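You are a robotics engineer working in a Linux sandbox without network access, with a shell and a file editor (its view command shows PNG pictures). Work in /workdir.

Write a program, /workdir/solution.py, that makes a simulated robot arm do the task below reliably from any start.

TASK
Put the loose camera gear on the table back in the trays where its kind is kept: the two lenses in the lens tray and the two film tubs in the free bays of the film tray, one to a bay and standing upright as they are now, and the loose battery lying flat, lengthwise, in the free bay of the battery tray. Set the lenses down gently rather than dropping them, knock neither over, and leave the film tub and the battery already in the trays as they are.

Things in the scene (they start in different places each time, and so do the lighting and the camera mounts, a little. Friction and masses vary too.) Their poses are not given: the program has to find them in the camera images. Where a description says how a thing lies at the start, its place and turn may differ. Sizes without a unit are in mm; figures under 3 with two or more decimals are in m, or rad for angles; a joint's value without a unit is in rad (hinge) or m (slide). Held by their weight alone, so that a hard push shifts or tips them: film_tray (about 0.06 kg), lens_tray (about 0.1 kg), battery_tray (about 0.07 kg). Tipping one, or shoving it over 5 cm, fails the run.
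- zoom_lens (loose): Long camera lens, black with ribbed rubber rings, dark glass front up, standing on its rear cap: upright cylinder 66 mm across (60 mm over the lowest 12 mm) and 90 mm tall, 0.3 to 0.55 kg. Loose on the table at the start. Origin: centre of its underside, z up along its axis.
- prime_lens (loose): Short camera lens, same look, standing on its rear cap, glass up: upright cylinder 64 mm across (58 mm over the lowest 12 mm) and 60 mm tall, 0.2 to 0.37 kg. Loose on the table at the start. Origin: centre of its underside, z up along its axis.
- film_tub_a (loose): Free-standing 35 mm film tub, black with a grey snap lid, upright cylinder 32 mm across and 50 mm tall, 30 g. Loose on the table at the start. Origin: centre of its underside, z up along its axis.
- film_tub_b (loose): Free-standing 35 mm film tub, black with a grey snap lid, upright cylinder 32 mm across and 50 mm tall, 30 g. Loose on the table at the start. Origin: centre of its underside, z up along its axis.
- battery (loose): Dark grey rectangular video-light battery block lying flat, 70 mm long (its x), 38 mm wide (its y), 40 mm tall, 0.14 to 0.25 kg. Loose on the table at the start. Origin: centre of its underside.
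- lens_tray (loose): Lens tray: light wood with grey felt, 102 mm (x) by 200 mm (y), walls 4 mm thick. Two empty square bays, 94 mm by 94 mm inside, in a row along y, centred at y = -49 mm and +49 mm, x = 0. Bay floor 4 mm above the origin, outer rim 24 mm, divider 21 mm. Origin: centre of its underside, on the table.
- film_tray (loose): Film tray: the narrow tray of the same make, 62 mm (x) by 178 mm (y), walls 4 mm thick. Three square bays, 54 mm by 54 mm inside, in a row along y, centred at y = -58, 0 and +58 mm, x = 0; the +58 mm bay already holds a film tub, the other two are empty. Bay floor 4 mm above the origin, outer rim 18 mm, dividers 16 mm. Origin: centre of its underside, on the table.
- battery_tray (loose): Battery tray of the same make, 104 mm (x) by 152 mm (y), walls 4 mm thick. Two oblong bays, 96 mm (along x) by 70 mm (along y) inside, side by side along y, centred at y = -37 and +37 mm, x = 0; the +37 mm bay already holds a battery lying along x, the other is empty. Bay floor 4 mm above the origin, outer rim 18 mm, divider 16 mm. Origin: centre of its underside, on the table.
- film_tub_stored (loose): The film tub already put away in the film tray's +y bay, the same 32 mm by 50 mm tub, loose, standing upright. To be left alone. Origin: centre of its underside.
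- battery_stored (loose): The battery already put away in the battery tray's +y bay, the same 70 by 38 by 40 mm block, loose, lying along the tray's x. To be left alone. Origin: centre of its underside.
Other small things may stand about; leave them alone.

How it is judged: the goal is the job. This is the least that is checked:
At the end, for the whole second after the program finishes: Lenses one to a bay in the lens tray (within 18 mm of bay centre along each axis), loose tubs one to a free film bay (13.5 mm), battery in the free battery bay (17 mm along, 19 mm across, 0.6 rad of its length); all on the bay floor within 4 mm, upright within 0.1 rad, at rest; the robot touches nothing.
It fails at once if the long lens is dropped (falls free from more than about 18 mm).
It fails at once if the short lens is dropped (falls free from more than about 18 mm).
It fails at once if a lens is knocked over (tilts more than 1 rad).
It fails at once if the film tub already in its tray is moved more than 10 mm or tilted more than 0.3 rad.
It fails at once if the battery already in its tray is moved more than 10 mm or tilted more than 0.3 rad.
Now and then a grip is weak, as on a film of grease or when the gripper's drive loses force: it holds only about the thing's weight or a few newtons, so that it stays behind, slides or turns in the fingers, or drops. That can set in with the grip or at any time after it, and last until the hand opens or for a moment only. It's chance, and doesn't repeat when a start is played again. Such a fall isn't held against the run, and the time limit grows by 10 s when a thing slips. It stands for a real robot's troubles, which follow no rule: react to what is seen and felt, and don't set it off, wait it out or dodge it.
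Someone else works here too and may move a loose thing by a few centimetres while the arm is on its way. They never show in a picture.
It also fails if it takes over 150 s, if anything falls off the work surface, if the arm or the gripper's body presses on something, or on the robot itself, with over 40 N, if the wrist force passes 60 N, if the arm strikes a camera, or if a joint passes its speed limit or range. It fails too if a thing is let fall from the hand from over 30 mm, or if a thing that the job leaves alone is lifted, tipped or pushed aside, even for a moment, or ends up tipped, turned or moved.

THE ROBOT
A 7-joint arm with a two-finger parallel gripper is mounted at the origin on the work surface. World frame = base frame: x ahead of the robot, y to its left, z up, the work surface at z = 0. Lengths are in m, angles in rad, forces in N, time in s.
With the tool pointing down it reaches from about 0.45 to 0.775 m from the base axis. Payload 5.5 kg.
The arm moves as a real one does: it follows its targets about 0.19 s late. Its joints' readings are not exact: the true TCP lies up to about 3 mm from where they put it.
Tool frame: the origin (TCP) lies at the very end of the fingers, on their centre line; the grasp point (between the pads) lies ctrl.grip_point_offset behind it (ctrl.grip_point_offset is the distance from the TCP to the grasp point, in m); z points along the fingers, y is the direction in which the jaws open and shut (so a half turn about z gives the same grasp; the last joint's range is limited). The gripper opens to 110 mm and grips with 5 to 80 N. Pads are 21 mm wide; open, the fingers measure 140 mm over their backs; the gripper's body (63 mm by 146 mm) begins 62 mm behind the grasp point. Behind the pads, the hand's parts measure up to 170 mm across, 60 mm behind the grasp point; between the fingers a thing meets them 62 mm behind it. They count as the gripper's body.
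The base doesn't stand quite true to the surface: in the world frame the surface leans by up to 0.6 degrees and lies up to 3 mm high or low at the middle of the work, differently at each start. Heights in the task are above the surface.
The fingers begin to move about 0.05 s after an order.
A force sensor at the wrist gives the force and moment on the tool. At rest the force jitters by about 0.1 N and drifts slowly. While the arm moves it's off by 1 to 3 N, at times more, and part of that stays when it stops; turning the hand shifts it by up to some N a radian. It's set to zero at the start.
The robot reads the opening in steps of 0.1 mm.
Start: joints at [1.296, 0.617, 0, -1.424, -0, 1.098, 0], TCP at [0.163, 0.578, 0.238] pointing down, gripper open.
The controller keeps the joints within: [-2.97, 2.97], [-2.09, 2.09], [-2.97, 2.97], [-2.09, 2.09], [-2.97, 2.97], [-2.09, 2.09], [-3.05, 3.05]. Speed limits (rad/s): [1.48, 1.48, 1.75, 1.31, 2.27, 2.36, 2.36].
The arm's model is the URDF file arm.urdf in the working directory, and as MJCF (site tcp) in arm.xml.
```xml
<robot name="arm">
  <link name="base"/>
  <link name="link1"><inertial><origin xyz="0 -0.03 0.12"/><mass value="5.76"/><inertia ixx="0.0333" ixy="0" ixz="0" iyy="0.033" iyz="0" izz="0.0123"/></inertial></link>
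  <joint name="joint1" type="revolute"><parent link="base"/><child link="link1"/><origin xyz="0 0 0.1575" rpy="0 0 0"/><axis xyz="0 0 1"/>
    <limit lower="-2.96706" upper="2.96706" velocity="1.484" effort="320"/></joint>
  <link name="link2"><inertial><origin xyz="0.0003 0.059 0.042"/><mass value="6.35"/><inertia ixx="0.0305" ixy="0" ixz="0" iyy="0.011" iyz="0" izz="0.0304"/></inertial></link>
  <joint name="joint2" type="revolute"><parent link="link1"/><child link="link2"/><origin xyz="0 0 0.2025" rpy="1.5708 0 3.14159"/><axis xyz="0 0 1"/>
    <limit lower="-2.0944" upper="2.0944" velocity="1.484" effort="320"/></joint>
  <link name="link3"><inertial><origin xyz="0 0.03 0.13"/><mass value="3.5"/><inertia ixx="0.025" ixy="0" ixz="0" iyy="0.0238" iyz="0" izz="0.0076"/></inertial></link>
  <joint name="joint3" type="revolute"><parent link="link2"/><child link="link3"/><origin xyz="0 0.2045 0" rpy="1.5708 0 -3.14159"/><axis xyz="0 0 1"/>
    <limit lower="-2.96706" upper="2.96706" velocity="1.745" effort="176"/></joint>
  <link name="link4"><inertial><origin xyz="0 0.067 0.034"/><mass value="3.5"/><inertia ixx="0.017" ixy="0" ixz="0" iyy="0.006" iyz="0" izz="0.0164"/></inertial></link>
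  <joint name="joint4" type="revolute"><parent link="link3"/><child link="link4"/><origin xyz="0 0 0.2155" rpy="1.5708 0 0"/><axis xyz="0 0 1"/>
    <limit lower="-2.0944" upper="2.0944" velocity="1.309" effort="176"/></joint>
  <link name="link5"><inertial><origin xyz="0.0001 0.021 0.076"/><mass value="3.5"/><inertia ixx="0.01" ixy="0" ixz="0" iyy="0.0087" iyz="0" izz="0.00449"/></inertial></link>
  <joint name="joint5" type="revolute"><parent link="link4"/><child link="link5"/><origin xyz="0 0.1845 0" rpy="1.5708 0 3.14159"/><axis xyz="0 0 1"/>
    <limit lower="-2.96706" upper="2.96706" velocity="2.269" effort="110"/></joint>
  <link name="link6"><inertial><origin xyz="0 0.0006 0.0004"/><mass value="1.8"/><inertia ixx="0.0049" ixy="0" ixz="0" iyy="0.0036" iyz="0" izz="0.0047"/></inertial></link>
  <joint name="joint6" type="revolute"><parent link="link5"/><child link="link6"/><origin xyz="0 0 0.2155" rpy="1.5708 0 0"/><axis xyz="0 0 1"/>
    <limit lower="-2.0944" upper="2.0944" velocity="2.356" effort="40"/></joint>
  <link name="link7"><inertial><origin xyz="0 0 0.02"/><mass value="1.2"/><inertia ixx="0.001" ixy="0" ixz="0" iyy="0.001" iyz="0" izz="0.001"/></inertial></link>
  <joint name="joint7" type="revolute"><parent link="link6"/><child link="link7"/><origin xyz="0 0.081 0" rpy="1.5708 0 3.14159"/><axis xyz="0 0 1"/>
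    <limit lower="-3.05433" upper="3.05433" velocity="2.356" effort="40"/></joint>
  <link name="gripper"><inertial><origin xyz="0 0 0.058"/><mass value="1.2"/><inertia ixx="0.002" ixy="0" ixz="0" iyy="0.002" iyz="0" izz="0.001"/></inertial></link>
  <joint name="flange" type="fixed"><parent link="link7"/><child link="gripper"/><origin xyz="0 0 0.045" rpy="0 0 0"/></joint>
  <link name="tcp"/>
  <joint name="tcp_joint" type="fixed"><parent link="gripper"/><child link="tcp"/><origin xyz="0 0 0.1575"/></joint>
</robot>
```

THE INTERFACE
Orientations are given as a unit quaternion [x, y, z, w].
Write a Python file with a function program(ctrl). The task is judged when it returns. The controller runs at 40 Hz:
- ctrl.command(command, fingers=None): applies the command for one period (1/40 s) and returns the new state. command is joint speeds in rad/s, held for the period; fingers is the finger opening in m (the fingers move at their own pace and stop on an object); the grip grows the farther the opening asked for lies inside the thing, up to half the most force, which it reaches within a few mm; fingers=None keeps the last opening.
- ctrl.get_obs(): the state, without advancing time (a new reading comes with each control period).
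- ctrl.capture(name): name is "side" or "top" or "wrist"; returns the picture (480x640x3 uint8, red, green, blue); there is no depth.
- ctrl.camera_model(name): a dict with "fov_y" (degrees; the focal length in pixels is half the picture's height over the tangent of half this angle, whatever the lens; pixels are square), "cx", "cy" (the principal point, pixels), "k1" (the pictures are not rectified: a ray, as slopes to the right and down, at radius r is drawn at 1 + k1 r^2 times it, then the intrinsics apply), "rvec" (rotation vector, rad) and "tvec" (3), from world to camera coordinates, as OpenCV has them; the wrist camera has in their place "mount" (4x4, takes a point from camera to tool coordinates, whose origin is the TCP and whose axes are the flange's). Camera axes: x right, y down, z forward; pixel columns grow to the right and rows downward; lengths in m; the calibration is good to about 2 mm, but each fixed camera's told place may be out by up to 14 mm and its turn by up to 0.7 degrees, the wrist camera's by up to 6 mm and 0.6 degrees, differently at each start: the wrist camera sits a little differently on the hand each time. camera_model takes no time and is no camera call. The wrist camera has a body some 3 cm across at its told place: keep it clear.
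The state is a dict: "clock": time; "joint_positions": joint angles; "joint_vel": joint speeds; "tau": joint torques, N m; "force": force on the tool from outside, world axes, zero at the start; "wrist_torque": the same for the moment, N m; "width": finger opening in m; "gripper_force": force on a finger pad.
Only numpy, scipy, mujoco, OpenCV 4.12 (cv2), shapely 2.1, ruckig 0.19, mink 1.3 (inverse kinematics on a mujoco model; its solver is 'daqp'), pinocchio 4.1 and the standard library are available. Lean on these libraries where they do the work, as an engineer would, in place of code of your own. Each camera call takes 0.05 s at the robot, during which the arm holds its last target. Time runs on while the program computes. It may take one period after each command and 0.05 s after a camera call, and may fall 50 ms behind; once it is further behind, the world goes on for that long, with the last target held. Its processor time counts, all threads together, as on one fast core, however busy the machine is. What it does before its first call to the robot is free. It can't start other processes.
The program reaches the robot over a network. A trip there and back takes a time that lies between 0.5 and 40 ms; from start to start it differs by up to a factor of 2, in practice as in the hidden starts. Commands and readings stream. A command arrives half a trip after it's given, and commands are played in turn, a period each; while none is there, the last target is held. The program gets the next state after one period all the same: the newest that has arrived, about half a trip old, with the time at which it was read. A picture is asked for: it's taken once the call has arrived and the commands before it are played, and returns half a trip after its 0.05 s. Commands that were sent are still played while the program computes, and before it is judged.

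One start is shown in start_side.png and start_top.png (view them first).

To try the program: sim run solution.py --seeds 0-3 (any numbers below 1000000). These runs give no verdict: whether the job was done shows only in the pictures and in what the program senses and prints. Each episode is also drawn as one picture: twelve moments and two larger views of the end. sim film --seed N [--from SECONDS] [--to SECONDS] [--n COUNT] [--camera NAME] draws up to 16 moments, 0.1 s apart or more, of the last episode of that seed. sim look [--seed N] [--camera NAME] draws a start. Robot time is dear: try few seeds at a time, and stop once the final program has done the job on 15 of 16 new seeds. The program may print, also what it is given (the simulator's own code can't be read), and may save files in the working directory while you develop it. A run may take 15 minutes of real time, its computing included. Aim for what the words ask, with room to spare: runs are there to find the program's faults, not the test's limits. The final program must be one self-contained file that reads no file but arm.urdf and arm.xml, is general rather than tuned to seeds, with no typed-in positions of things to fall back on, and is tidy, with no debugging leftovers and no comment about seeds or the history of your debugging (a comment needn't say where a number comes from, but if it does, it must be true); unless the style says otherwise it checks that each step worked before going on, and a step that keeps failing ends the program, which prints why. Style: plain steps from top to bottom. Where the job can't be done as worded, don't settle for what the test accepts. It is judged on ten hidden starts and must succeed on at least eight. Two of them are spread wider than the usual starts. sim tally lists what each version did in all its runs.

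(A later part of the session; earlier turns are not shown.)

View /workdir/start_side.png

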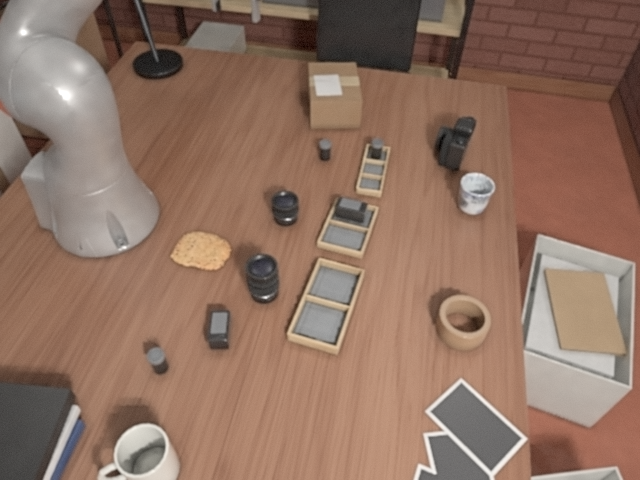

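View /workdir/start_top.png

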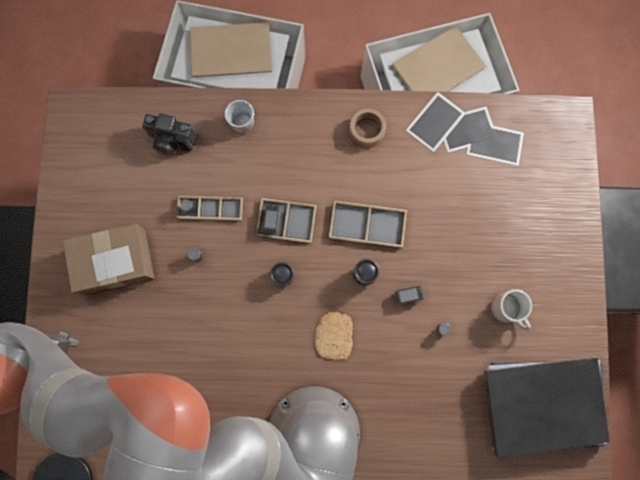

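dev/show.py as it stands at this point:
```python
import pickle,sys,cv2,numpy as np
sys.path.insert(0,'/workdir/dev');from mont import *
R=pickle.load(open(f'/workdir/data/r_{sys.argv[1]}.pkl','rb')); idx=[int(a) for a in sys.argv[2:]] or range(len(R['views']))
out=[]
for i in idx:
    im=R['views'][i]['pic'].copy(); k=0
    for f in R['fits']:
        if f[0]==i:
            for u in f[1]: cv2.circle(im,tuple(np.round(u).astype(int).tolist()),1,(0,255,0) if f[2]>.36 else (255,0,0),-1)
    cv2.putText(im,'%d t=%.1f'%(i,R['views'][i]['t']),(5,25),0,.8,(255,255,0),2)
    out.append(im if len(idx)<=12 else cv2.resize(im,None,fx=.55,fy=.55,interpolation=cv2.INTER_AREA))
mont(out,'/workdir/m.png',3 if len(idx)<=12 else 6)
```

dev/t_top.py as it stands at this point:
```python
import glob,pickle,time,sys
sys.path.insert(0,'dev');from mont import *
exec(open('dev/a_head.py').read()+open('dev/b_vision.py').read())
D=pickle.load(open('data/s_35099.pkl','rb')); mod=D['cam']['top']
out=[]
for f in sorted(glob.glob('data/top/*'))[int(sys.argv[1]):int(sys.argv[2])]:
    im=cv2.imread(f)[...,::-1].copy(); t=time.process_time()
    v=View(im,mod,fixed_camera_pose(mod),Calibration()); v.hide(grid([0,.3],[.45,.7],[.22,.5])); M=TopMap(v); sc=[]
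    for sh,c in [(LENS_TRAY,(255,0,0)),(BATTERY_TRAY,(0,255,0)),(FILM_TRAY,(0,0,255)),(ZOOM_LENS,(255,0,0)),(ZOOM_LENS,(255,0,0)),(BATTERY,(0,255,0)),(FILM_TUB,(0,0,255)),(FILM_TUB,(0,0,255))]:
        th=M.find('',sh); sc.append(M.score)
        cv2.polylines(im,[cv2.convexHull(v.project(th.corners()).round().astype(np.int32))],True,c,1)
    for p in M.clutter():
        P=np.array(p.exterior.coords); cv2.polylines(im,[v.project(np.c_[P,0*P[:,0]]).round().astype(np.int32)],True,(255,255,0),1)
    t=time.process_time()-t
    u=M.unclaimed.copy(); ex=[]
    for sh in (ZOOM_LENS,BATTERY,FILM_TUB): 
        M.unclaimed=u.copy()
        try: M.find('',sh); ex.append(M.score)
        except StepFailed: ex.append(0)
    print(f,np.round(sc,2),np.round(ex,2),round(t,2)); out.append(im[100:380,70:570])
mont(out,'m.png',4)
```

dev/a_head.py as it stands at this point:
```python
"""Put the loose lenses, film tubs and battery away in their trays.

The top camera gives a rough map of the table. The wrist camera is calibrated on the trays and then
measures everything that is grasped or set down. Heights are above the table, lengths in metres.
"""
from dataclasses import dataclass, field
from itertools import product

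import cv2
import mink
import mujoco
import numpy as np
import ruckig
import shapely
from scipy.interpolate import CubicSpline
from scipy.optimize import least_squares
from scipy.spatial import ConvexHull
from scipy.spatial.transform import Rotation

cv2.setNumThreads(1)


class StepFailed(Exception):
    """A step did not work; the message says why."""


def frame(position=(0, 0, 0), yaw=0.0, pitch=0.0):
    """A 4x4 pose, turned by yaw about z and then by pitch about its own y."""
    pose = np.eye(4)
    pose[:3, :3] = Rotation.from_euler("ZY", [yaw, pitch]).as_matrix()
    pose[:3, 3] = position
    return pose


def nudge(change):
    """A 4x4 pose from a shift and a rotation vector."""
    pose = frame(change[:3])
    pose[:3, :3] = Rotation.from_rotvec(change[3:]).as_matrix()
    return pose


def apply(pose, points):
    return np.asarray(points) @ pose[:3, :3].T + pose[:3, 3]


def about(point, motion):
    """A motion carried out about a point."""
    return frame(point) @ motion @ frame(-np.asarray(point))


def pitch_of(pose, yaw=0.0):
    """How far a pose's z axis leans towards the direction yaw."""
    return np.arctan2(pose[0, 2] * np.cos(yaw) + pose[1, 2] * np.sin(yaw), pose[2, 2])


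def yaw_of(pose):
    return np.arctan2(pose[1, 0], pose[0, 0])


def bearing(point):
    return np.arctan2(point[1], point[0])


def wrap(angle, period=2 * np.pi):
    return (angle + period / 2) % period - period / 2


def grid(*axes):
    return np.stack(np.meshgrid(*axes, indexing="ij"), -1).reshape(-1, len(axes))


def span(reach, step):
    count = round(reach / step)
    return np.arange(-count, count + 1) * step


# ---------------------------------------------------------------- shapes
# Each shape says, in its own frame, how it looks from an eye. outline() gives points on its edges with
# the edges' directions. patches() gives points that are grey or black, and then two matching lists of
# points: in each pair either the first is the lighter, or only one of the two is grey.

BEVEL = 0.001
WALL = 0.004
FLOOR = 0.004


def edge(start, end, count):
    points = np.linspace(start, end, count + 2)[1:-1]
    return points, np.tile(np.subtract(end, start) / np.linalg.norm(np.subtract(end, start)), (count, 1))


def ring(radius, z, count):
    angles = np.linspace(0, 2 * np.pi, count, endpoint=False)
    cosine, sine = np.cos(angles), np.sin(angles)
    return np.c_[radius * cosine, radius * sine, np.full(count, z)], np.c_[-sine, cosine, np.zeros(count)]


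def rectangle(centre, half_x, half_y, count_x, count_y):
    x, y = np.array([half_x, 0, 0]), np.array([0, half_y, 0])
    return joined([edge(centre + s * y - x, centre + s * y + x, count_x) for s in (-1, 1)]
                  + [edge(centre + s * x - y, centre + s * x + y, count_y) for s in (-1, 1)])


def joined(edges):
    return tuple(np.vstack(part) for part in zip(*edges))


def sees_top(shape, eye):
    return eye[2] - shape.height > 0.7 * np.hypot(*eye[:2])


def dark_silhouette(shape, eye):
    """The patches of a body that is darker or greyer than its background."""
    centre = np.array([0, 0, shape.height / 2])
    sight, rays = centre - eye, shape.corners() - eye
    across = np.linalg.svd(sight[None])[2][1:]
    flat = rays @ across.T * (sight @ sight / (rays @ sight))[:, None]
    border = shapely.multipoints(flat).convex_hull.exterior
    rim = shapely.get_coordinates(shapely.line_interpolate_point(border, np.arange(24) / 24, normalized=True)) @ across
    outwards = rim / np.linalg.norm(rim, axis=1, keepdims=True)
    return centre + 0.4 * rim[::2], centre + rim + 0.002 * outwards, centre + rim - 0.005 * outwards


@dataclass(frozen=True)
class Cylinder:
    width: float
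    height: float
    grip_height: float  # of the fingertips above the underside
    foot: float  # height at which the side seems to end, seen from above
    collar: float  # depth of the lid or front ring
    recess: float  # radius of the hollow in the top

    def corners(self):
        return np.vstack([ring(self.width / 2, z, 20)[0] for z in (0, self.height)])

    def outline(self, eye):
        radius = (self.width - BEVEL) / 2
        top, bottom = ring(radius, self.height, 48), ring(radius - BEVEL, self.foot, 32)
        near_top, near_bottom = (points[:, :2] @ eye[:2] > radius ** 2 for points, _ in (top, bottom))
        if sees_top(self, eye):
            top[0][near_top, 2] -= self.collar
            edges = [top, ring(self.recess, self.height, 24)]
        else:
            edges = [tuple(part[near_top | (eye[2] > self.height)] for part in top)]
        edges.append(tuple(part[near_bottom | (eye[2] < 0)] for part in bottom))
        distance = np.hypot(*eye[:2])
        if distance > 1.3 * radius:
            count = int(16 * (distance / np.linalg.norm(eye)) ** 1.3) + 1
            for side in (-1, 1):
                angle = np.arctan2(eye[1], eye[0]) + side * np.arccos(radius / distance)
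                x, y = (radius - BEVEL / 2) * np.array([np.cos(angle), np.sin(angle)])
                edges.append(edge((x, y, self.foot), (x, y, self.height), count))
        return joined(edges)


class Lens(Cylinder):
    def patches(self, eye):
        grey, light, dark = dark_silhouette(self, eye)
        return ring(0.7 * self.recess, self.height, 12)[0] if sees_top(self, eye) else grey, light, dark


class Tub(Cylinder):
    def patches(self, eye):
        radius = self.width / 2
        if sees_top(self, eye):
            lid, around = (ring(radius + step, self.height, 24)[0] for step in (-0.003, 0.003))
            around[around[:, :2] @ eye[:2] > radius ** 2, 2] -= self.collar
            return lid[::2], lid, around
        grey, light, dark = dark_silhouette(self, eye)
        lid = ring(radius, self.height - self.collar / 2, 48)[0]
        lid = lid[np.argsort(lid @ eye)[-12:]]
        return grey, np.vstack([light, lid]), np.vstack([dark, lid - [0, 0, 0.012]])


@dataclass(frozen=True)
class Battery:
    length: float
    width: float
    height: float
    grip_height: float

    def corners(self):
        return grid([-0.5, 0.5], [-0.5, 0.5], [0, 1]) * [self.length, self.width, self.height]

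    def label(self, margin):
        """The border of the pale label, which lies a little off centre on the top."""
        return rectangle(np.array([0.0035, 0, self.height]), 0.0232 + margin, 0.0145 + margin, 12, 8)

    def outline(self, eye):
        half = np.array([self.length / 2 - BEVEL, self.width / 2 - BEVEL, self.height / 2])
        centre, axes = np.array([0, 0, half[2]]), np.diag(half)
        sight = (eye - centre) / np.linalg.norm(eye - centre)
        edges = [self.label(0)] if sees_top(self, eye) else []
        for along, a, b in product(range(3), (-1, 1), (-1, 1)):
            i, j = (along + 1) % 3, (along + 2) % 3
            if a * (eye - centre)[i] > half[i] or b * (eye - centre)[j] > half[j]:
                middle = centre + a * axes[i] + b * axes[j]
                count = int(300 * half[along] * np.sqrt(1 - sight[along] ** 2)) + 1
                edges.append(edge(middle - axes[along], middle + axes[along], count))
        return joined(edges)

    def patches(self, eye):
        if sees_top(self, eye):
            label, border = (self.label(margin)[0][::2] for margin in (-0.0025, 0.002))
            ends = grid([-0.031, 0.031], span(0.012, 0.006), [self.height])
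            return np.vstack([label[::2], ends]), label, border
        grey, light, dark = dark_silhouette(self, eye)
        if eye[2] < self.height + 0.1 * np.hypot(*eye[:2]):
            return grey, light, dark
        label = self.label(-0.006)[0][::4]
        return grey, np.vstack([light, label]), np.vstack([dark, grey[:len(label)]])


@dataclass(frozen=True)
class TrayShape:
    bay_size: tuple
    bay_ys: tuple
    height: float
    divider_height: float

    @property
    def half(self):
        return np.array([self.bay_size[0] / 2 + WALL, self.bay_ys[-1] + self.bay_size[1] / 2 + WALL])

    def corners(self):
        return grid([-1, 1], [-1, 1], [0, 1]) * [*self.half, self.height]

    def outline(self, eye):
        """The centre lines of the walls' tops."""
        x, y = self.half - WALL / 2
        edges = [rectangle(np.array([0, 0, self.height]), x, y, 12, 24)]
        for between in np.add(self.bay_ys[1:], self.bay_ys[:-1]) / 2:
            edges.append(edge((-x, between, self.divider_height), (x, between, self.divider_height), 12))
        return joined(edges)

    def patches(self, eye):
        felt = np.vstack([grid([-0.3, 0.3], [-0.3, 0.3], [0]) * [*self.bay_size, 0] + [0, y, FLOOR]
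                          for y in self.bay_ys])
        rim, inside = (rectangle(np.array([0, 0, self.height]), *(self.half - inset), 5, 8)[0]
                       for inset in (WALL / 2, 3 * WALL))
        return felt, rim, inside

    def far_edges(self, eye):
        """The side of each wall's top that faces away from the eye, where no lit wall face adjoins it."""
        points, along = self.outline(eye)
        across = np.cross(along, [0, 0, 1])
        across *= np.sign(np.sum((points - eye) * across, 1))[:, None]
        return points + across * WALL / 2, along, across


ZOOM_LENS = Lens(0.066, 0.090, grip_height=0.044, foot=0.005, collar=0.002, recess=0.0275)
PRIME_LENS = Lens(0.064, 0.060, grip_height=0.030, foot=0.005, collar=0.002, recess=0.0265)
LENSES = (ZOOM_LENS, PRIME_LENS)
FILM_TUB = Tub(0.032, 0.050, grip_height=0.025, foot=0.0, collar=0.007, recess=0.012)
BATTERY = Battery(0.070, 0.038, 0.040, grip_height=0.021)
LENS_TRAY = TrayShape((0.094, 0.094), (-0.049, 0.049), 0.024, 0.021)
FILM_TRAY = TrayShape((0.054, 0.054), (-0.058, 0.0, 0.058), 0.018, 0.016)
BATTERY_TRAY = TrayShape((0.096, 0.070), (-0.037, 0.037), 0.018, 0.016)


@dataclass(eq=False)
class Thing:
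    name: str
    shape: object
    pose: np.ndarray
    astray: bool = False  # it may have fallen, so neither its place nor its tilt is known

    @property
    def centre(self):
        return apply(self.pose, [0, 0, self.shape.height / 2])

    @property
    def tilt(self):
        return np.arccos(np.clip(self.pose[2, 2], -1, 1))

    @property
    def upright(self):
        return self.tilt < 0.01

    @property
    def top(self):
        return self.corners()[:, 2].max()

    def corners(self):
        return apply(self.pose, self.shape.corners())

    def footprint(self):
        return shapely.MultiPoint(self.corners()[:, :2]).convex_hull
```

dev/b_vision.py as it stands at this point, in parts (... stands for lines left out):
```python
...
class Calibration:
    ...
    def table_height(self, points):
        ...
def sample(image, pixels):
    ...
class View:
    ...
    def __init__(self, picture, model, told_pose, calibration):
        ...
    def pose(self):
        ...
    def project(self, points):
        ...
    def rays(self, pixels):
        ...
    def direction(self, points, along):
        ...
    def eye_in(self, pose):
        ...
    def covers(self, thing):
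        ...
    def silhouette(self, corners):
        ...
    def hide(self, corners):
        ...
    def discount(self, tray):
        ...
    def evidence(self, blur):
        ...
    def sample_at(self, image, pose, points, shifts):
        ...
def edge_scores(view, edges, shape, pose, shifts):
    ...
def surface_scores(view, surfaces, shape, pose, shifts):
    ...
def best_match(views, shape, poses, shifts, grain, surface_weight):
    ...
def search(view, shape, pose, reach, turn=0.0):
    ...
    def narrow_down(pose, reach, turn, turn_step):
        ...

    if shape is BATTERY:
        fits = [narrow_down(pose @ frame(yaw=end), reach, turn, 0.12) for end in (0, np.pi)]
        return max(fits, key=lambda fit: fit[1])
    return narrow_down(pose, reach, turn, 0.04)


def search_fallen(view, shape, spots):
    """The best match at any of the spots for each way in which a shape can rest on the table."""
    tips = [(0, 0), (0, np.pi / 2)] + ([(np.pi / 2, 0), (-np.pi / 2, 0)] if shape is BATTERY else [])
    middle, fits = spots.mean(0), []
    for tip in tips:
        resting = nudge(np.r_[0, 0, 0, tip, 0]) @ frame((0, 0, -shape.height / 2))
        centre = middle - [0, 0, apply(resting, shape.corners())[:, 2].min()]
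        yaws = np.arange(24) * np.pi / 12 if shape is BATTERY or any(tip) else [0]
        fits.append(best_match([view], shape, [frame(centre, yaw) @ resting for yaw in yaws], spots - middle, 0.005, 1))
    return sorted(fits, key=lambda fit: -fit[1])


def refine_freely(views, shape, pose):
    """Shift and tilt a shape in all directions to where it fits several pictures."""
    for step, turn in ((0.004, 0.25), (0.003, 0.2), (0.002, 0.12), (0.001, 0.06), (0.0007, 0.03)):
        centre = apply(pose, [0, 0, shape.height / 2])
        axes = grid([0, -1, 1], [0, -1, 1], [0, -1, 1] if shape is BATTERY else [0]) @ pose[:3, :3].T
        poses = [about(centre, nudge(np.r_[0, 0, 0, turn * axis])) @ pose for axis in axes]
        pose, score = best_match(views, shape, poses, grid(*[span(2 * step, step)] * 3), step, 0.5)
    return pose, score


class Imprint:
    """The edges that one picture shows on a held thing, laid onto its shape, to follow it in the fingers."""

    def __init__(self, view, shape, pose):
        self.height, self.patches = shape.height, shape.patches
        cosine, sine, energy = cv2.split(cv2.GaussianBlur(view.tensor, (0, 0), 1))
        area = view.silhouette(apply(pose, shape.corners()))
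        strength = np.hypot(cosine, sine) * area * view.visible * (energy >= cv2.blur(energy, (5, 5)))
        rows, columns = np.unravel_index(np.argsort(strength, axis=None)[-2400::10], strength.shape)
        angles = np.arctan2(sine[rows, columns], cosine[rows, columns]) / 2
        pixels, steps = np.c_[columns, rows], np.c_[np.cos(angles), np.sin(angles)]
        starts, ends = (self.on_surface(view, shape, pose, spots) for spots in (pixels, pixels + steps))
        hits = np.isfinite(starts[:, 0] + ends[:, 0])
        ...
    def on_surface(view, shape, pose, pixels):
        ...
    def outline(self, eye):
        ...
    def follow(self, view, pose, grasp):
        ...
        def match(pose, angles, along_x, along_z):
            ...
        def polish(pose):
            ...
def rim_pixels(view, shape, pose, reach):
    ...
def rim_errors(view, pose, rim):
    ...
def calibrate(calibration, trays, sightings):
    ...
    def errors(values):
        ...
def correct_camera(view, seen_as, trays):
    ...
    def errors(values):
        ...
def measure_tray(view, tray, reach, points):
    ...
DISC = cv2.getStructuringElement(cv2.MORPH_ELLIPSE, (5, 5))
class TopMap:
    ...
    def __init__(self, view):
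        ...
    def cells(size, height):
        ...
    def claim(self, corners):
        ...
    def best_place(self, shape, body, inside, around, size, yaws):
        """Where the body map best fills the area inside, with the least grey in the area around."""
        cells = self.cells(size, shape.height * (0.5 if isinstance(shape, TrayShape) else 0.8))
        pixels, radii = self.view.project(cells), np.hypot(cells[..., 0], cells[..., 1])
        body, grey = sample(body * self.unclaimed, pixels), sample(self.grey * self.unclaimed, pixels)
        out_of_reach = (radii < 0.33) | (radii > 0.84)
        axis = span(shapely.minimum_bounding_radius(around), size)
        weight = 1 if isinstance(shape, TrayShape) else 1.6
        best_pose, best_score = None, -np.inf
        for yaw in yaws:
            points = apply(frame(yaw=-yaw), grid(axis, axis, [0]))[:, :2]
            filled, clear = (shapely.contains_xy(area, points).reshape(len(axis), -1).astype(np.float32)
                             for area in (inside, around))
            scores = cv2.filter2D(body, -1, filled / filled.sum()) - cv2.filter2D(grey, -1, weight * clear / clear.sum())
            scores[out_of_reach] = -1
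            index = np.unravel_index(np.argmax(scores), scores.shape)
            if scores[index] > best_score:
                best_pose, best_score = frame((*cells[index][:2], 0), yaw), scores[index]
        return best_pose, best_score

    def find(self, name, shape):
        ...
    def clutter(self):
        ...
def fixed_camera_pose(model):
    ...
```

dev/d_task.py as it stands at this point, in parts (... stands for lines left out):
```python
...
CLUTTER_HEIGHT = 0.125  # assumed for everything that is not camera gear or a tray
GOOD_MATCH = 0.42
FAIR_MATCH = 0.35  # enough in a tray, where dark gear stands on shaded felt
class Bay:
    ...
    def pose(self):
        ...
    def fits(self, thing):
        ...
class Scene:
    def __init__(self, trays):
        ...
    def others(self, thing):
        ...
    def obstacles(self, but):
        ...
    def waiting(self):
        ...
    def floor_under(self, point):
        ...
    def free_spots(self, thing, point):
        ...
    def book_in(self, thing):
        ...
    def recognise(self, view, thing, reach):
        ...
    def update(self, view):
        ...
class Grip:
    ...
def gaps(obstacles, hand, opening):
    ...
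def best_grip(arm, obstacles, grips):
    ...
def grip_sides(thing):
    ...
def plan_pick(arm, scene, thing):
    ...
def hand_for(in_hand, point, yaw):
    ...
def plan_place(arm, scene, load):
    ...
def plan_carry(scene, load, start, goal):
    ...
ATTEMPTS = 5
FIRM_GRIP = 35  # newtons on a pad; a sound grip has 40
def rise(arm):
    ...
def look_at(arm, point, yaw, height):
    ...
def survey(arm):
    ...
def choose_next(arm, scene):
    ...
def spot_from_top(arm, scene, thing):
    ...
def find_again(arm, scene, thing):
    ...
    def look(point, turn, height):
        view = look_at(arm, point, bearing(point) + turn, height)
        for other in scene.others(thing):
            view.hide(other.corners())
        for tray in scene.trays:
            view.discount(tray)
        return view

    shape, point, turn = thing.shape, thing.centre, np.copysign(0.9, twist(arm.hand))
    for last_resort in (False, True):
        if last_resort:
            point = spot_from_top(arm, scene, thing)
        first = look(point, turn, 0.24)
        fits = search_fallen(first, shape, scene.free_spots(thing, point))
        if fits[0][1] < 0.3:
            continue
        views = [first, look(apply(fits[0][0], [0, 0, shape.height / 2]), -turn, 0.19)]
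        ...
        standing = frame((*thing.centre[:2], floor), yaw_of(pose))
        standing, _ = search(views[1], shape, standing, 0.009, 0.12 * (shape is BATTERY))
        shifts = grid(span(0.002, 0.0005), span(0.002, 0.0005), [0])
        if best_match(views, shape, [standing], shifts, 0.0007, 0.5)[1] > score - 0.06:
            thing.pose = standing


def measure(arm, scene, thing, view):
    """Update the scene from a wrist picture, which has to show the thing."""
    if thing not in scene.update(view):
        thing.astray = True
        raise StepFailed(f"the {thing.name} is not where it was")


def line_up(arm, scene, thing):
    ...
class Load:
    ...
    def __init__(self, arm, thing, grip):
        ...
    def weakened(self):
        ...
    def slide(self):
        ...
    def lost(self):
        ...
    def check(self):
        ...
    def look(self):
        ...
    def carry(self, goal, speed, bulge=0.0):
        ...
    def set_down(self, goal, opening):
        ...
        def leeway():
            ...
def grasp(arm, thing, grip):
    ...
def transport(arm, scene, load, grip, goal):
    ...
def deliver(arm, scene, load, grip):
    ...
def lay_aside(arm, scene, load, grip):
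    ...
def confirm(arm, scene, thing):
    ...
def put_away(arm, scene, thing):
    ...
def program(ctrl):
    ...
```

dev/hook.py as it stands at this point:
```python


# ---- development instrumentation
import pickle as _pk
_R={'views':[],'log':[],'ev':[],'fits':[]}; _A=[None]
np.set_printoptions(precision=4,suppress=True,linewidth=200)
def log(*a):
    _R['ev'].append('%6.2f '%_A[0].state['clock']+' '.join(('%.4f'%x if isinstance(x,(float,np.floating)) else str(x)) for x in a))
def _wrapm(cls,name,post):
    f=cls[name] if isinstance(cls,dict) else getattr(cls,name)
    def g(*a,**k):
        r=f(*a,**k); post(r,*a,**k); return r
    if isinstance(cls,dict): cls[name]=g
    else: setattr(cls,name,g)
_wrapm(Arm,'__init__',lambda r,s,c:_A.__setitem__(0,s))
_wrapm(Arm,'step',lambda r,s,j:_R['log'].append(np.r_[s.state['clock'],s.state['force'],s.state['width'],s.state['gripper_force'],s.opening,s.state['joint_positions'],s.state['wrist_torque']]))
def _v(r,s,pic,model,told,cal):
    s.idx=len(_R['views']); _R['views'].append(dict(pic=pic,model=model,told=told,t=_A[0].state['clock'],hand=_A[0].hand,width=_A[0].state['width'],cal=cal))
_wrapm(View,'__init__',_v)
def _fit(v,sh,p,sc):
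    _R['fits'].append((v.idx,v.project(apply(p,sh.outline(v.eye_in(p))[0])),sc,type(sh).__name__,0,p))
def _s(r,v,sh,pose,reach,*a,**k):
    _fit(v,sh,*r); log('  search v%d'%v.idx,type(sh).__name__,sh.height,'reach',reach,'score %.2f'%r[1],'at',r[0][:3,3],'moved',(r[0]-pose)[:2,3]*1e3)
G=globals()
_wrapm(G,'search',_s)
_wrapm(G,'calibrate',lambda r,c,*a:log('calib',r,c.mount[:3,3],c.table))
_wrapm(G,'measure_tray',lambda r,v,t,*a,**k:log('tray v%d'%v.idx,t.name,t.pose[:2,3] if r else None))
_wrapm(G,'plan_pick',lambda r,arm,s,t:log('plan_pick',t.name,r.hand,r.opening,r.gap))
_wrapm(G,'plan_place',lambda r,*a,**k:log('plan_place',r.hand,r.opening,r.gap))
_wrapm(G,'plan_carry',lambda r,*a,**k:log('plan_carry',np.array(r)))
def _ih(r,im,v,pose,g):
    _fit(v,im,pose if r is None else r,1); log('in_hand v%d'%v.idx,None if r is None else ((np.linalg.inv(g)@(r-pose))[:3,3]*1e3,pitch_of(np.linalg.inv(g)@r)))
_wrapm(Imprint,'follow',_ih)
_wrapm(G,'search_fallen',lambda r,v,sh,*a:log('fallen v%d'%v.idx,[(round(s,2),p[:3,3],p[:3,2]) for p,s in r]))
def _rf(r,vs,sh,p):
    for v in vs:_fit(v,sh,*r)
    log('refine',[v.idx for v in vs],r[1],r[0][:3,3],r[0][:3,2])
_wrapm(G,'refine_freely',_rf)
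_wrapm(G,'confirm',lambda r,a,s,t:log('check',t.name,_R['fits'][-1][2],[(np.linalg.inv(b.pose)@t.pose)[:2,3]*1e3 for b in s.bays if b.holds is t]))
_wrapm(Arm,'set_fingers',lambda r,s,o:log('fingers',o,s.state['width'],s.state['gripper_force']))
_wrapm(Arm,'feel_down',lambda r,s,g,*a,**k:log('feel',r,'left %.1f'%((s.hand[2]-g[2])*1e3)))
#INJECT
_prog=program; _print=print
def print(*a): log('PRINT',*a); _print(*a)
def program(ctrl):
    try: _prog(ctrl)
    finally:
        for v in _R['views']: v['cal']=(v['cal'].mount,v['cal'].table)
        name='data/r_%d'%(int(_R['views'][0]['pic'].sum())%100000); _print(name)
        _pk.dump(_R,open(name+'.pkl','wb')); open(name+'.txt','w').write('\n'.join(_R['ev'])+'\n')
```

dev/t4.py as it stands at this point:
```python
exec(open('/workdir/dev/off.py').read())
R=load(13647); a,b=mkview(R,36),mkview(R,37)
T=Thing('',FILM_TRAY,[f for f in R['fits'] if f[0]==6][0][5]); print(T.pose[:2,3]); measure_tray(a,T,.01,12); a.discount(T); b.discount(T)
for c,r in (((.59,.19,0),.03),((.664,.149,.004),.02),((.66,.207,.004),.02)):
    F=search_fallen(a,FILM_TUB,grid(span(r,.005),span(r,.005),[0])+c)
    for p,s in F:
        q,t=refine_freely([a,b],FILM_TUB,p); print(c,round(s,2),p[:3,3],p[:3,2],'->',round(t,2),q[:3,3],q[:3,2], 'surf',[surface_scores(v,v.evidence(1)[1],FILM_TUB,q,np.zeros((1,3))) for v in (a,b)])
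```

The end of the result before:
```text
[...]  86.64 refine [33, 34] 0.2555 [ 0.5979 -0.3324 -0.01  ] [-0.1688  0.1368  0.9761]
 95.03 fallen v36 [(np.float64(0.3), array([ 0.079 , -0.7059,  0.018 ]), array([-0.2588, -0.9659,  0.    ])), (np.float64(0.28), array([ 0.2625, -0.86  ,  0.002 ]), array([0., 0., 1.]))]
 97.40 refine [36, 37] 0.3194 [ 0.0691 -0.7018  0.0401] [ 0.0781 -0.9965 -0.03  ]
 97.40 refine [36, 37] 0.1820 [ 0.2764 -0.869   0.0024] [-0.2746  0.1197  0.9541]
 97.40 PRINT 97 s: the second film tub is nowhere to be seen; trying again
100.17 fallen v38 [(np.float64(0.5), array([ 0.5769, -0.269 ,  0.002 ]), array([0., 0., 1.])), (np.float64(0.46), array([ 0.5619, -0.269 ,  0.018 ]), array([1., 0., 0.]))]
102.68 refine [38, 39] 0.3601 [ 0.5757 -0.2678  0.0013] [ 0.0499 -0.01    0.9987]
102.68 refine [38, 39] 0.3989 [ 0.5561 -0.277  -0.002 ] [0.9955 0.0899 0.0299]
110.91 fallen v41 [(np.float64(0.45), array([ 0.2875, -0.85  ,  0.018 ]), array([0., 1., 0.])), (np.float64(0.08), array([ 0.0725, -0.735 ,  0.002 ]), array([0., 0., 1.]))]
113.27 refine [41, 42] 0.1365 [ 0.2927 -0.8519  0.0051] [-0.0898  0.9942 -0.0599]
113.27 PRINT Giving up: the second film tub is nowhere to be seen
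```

```bash
cd /workdir; python dev/show.py 30189 25 26 27 28 29 30 31 32 33 34 35 39; sim tally | tail -2
```

View /workdir/m.png

```text
version 12, dev/run_inj.py: 1 runs, on seeds 8; peak wrist force 6 N, highest fall 43 mm, largest shift of a thing to be left alone 1 mm
The program as it stands hasn't run.
```

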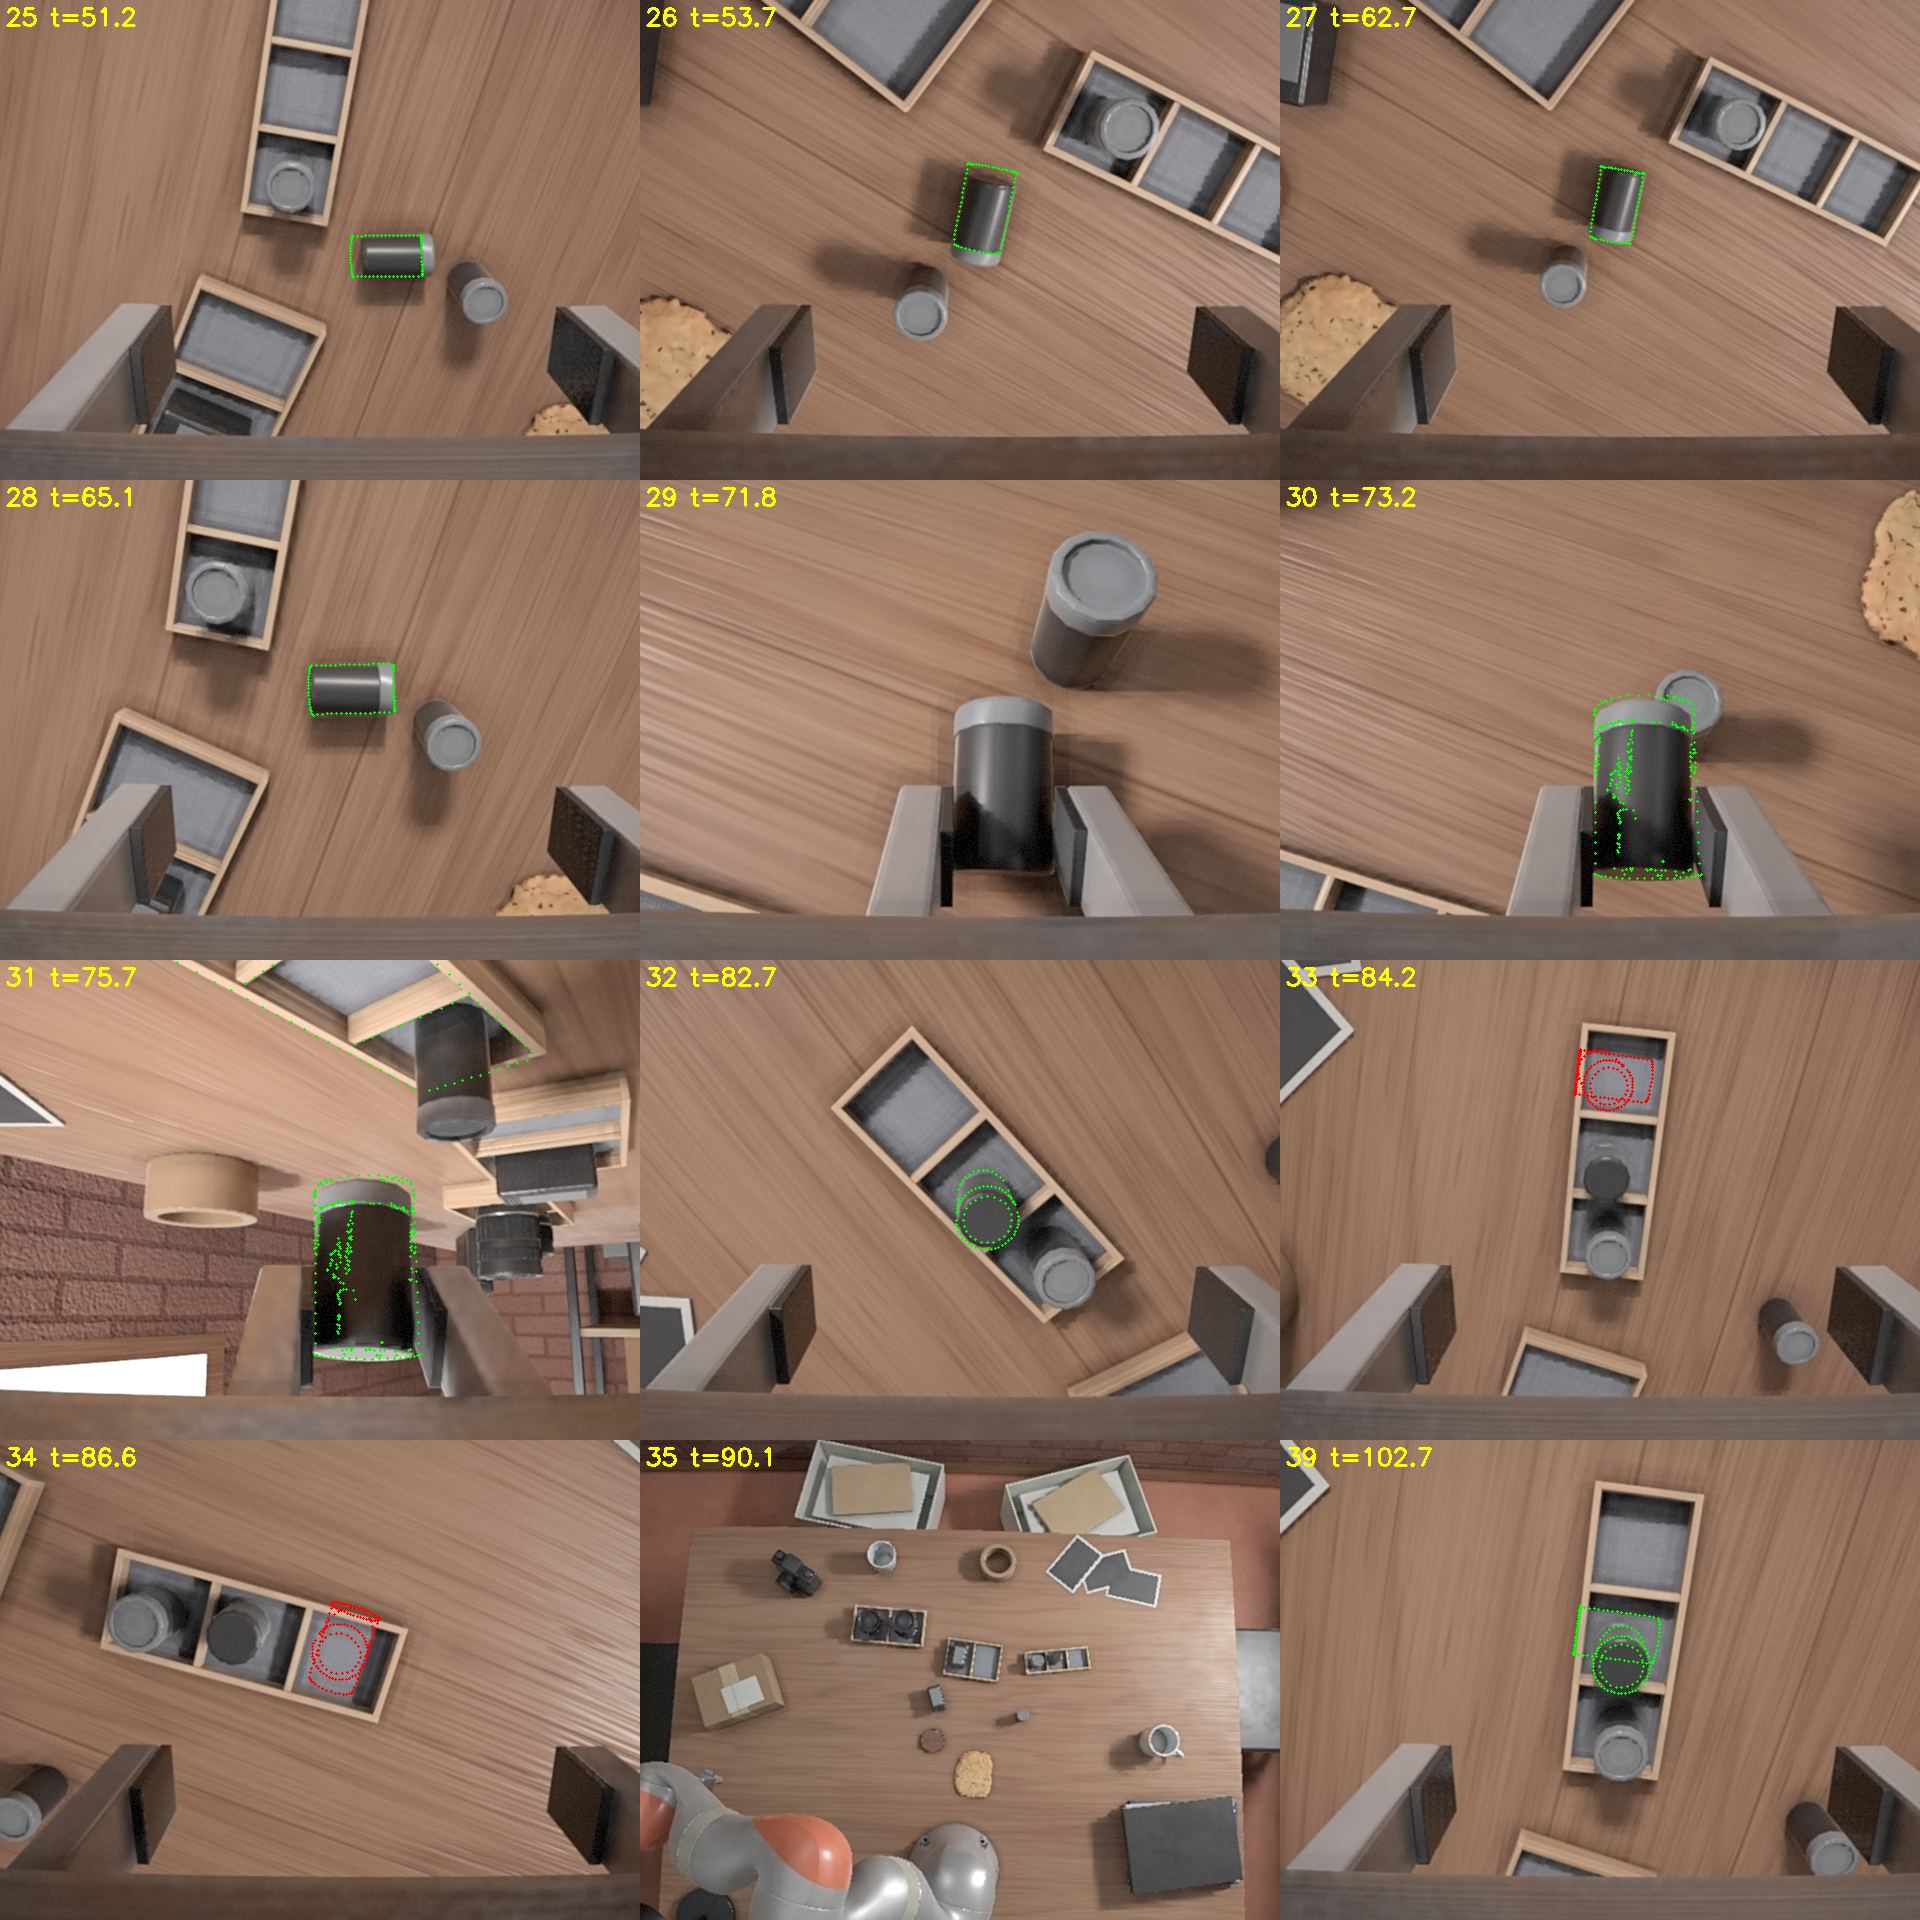

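```bash
cd /workdir; python - <<'E'
s=open('dev/a_head.py').read()
s=s.replace('''            edges = [tuple(part[near_top | (eye[2] > self.height)] for part in top)]
''','''            collar = ring(radius, self.height - self.collar, 48)
            edges = [tuple(part[near_top | (eye[2] > self.height)] for part in top),
                     tuple(part[near_top] for part in collar)]
''')
s=s.replace('''        return grey, np.vstack([light, lid]), np.vstack([dark, lid - [0, 0, 0.012]])
''','''        neck, base = lid - [0, 0, 0.012], lid - [0, 0, self.height - 0.01]
        return np.vstack([grey, lid, base]), np.vstack([light, lid, lid]), np.vstack([dark, neck, base])
''')
open('dev/a_head.py','w').write(s)
s=open('dev/b_vision.py').read()
a=s.index('def search_fallen'); b=s.index('class Imprint')
s=s[:a]+'''def search_fallen(view, shape, spots):
    """The best match at any of the spots for each way in which a shape can rest on the table, best first."""
    tips = [(0, 0), (0, np.pi / 2)] + [(np.pi / 2, 0)] * (shape is BATTERY)
    middle, fits = spots.mean(0), []
    for tip in tips:
        resting = nudge(np.r_[0, 0, 0, tip, 0]) @ frame((0, 0, -shape.height / 2))
        centre = middle - [0, 0, apply(resting, shape.corners())[:, 2].min()]
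        yaws = np.arange(24) * np.pi / 12 if shape is BATTERY or any(tip) else [0]
        poses = [frame(centre, yaw) @ resting for yaw in yaws]
        pose, score = best_match([view], shape, poses, spots - middle, 0.005, 1)
        fits.append((pose, score))
        if len(yaws) > 1:  # one picture does not settle which end is which
            fits.append((about(centre_of(shape, pose), frame(yaw=np.pi)) @ pose, score))
    return sorted(fits, key=lambda fit: -fit[1])


def refine(views, shape, pose, may_tilt):
    """Move and turn a shape to where it fits several pictures, either freely or keeping it level."""
    for step, turn in ((0.004, 0.2), (0.003, 0.15), (0.002, 0.1), (0.001, 0.06), (0.0007, 0.03)):
        steps, signs = span(2 * step, step), [0, -1, 1]
        if may_tilt:
            axes, shifts = grid(signs, signs, signs if shape is BATTERY else [0]) @ pose[:3, :3].T, grid(*[steps] * 3)
        else:
            axes, shifts = grid([0], [0], signs), grid(steps, steps, [0])
        poses = [about(centre_of(shape, pose), nudge(np.r_[0, 0, 0, turn * axis])) @ pose for axis in axes]
        pose, score = best_match(views, shape, poses, shifts, step, 0.5)
    return pose, score


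'''+s[b:]
s=s.replace("out_of_reach = (radii < 0.33) | (radii > 0.84)","out_of_reach = (radii < 0.33) | (radii > 0.84) | (cells[..., 0] < 0.35 * radii)")
open('dev/b_vision.py','w').write(s)
s=open('dev/a_head.py').read()
s=s.replace('''@dataclass(eq=False)
class Thing''','''def centre_of(shape, pose):
    return apply(pose, [0, 0, shape.height / 2])


@dataclass(eq=False)
class Thing''').replace('return apply(self.pose, [0, 0, self.shape.height / 2])','return centre_of(self.shape, self.pose)')
open('dev/a_head.py','w').write(s)
s=open('dev/d_task.py').read()
a=s.index('        views = [first, look('); b=s.index('def measure(')
s=s[:a]+'''        views = [first, look(centre_of(shape, fits[0][0]), -turn, 0.19)]
        fits = [refine(views, shape, pose, may_tilt=False) for pose, score in fits if score > fits[0][1] - 0.2]
        fits.sort(key=lambda fit: -fit[1])
        # It may be leaning on something, but only a clearly better match is taken for that.
        leaning = [refine(views, shape, pose, may_tilt=True) for pose, _ in fits[:2]]
        pose, score = max(fits + [(pose, score - 0.07) for pose, score in leaning], key=lambda fit: fit[1])
        if score > GOOD_MATCH:
            break
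    else:
        raise StepFailed(f"the {thing.name} is nowhere to be seen")
    thing.pose, thing.astray = pose, False
    clearance = thing.corners()[:, 2].min() - scene.floor_under(thing.centre)
    if clearance < 0.004:
        thing.pose[2, 3] -= clearance


'''+s[b:]
open('dev/d_task.py','w').write(s)
s=open('dev/hook.py').read()
s=s.replace("def _rf(r,vs,sh,p):","def _rf(r,vs,sh,p,may_tilt):").replace("log('refine',","log('refine',may_tilt,").replace("refine_freely","refine")
open('dev/hook.py','w').write(s)
E
cat > dev/t4.py <<'E'
exec(open('/workdir/dev/off.py').read())
for n,i,sh,c in ((30189,25,FILM_TUB,(.48,-.18)),(30189,27,FILM_TUB,(.48,-.18)),(13647,48,BATTERY,(.52,.03)),(13647,54,BATTERY,(.61,-.13)),(13647,18,PRIME_LENS,(.72,-.08)),(13647,30,FILM_TUB,(.56,.02))):
    R=load(n); a,b=mkview(R,i),mkview(R,i+1); print(n,i); t=time.time()
    F=search_fallen(a,sh,grid(span(.03,.005),span(.03,.005),[0])+[*c,.002])
    for p,s in F:
        if s>F[0][1]-.2:
            q,u=refine([a,b],sh,p,False); r,w=refine([a,b],sh,q,True); print('  %.2f'%s,'level %.2f'%u,centre_of(sh,q),q[:3,2],'free %.2f'%w,centre_of(sh,r),r[:3,2])
E
OMP_NUM_THREADS=1 python dev/t4.py
```

```text
30189 25
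  0.51 level 0.55 [ 0.479 -0.183  0.018] [-0.945 -0.326  0.   ] free 0.59 [ 0.478 -0.183  0.014] [-0.935 -0.354  0.04 ]
  0.51 level 0.28 [ 0.486 -0.181  0.018] [0.942 0.335 0.   ] free 0.37 [ 0.483 -0.181  0.011] [ 0.913  0.357 -0.199]
30189 27
  0.48 level 0.56 [ 0.48  -0.184  0.018] [-0.945 -0.326  0.   ] free 0.60 [ 0.478 -0.183  0.011] [-0.935 -0.354  0.04 ]
  0.48 level 0.29 [ 0.486 -0.181  0.018] [0.942 0.335 0.   ] free 0.37 [ 0.484 -0.181  0.011] [ 0.934  0.332 -0.13 ]
13647 48
  0.72 level 0.65 [0.526 0.023 0.021] [-0.288  0.958  0.   ] free 0.75 [0.52  0.025 0.007] [-0.296  0.949  0.113]
  0.72 level 0.65 [0.526 0.023 0.021] [ 0.288 -0.958  0.   ] free 0.75 [0.52  0.025 0.007] [ 0.296 -0.949 -0.113]
13647 54
  0.76 level 0.76 [ 0.61  -0.135  0.022] [0. 0. 1.] free 0.77 [ 0.607 -0.135  0.021] [ 0.139 -0.014  0.99 ]
  0.76 level 0.61 [ 0.603 -0.135  0.022] [0. 0. 1.] free 0.65 [ 0.601 -0.138  0.02 ] [0.072 0.146 0.987]
  0.62 level 0.56 [ 0.637 -0.12   0.021] [0.982 0.191 0.   ] free 0.65 [ 0.638 -0.121  0.008] [0.978 0.194 0.08 ]
  0.62 level 0.55 [ 0.637 -0.12   0.021] [-0.982 -0.191  0.   ] free 0.64 [ 0.638 -0.121  0.007] [-0.979 -0.189 -0.08 ]
13647 18
  0.73 level 0.60 [ 0.728 -0.081  0.032] [0. 0. 1.] free 0.66 [ 0.726 -0.082  0.028] [0.03  0.004 1.   ]
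13647 30
  0.75 level 0.68 [0.566 0.02  0.027] [0. 0. 1.] free 0.69 [0.563 0.021 0.026] [ 0.122 -0.082  0.989]
```

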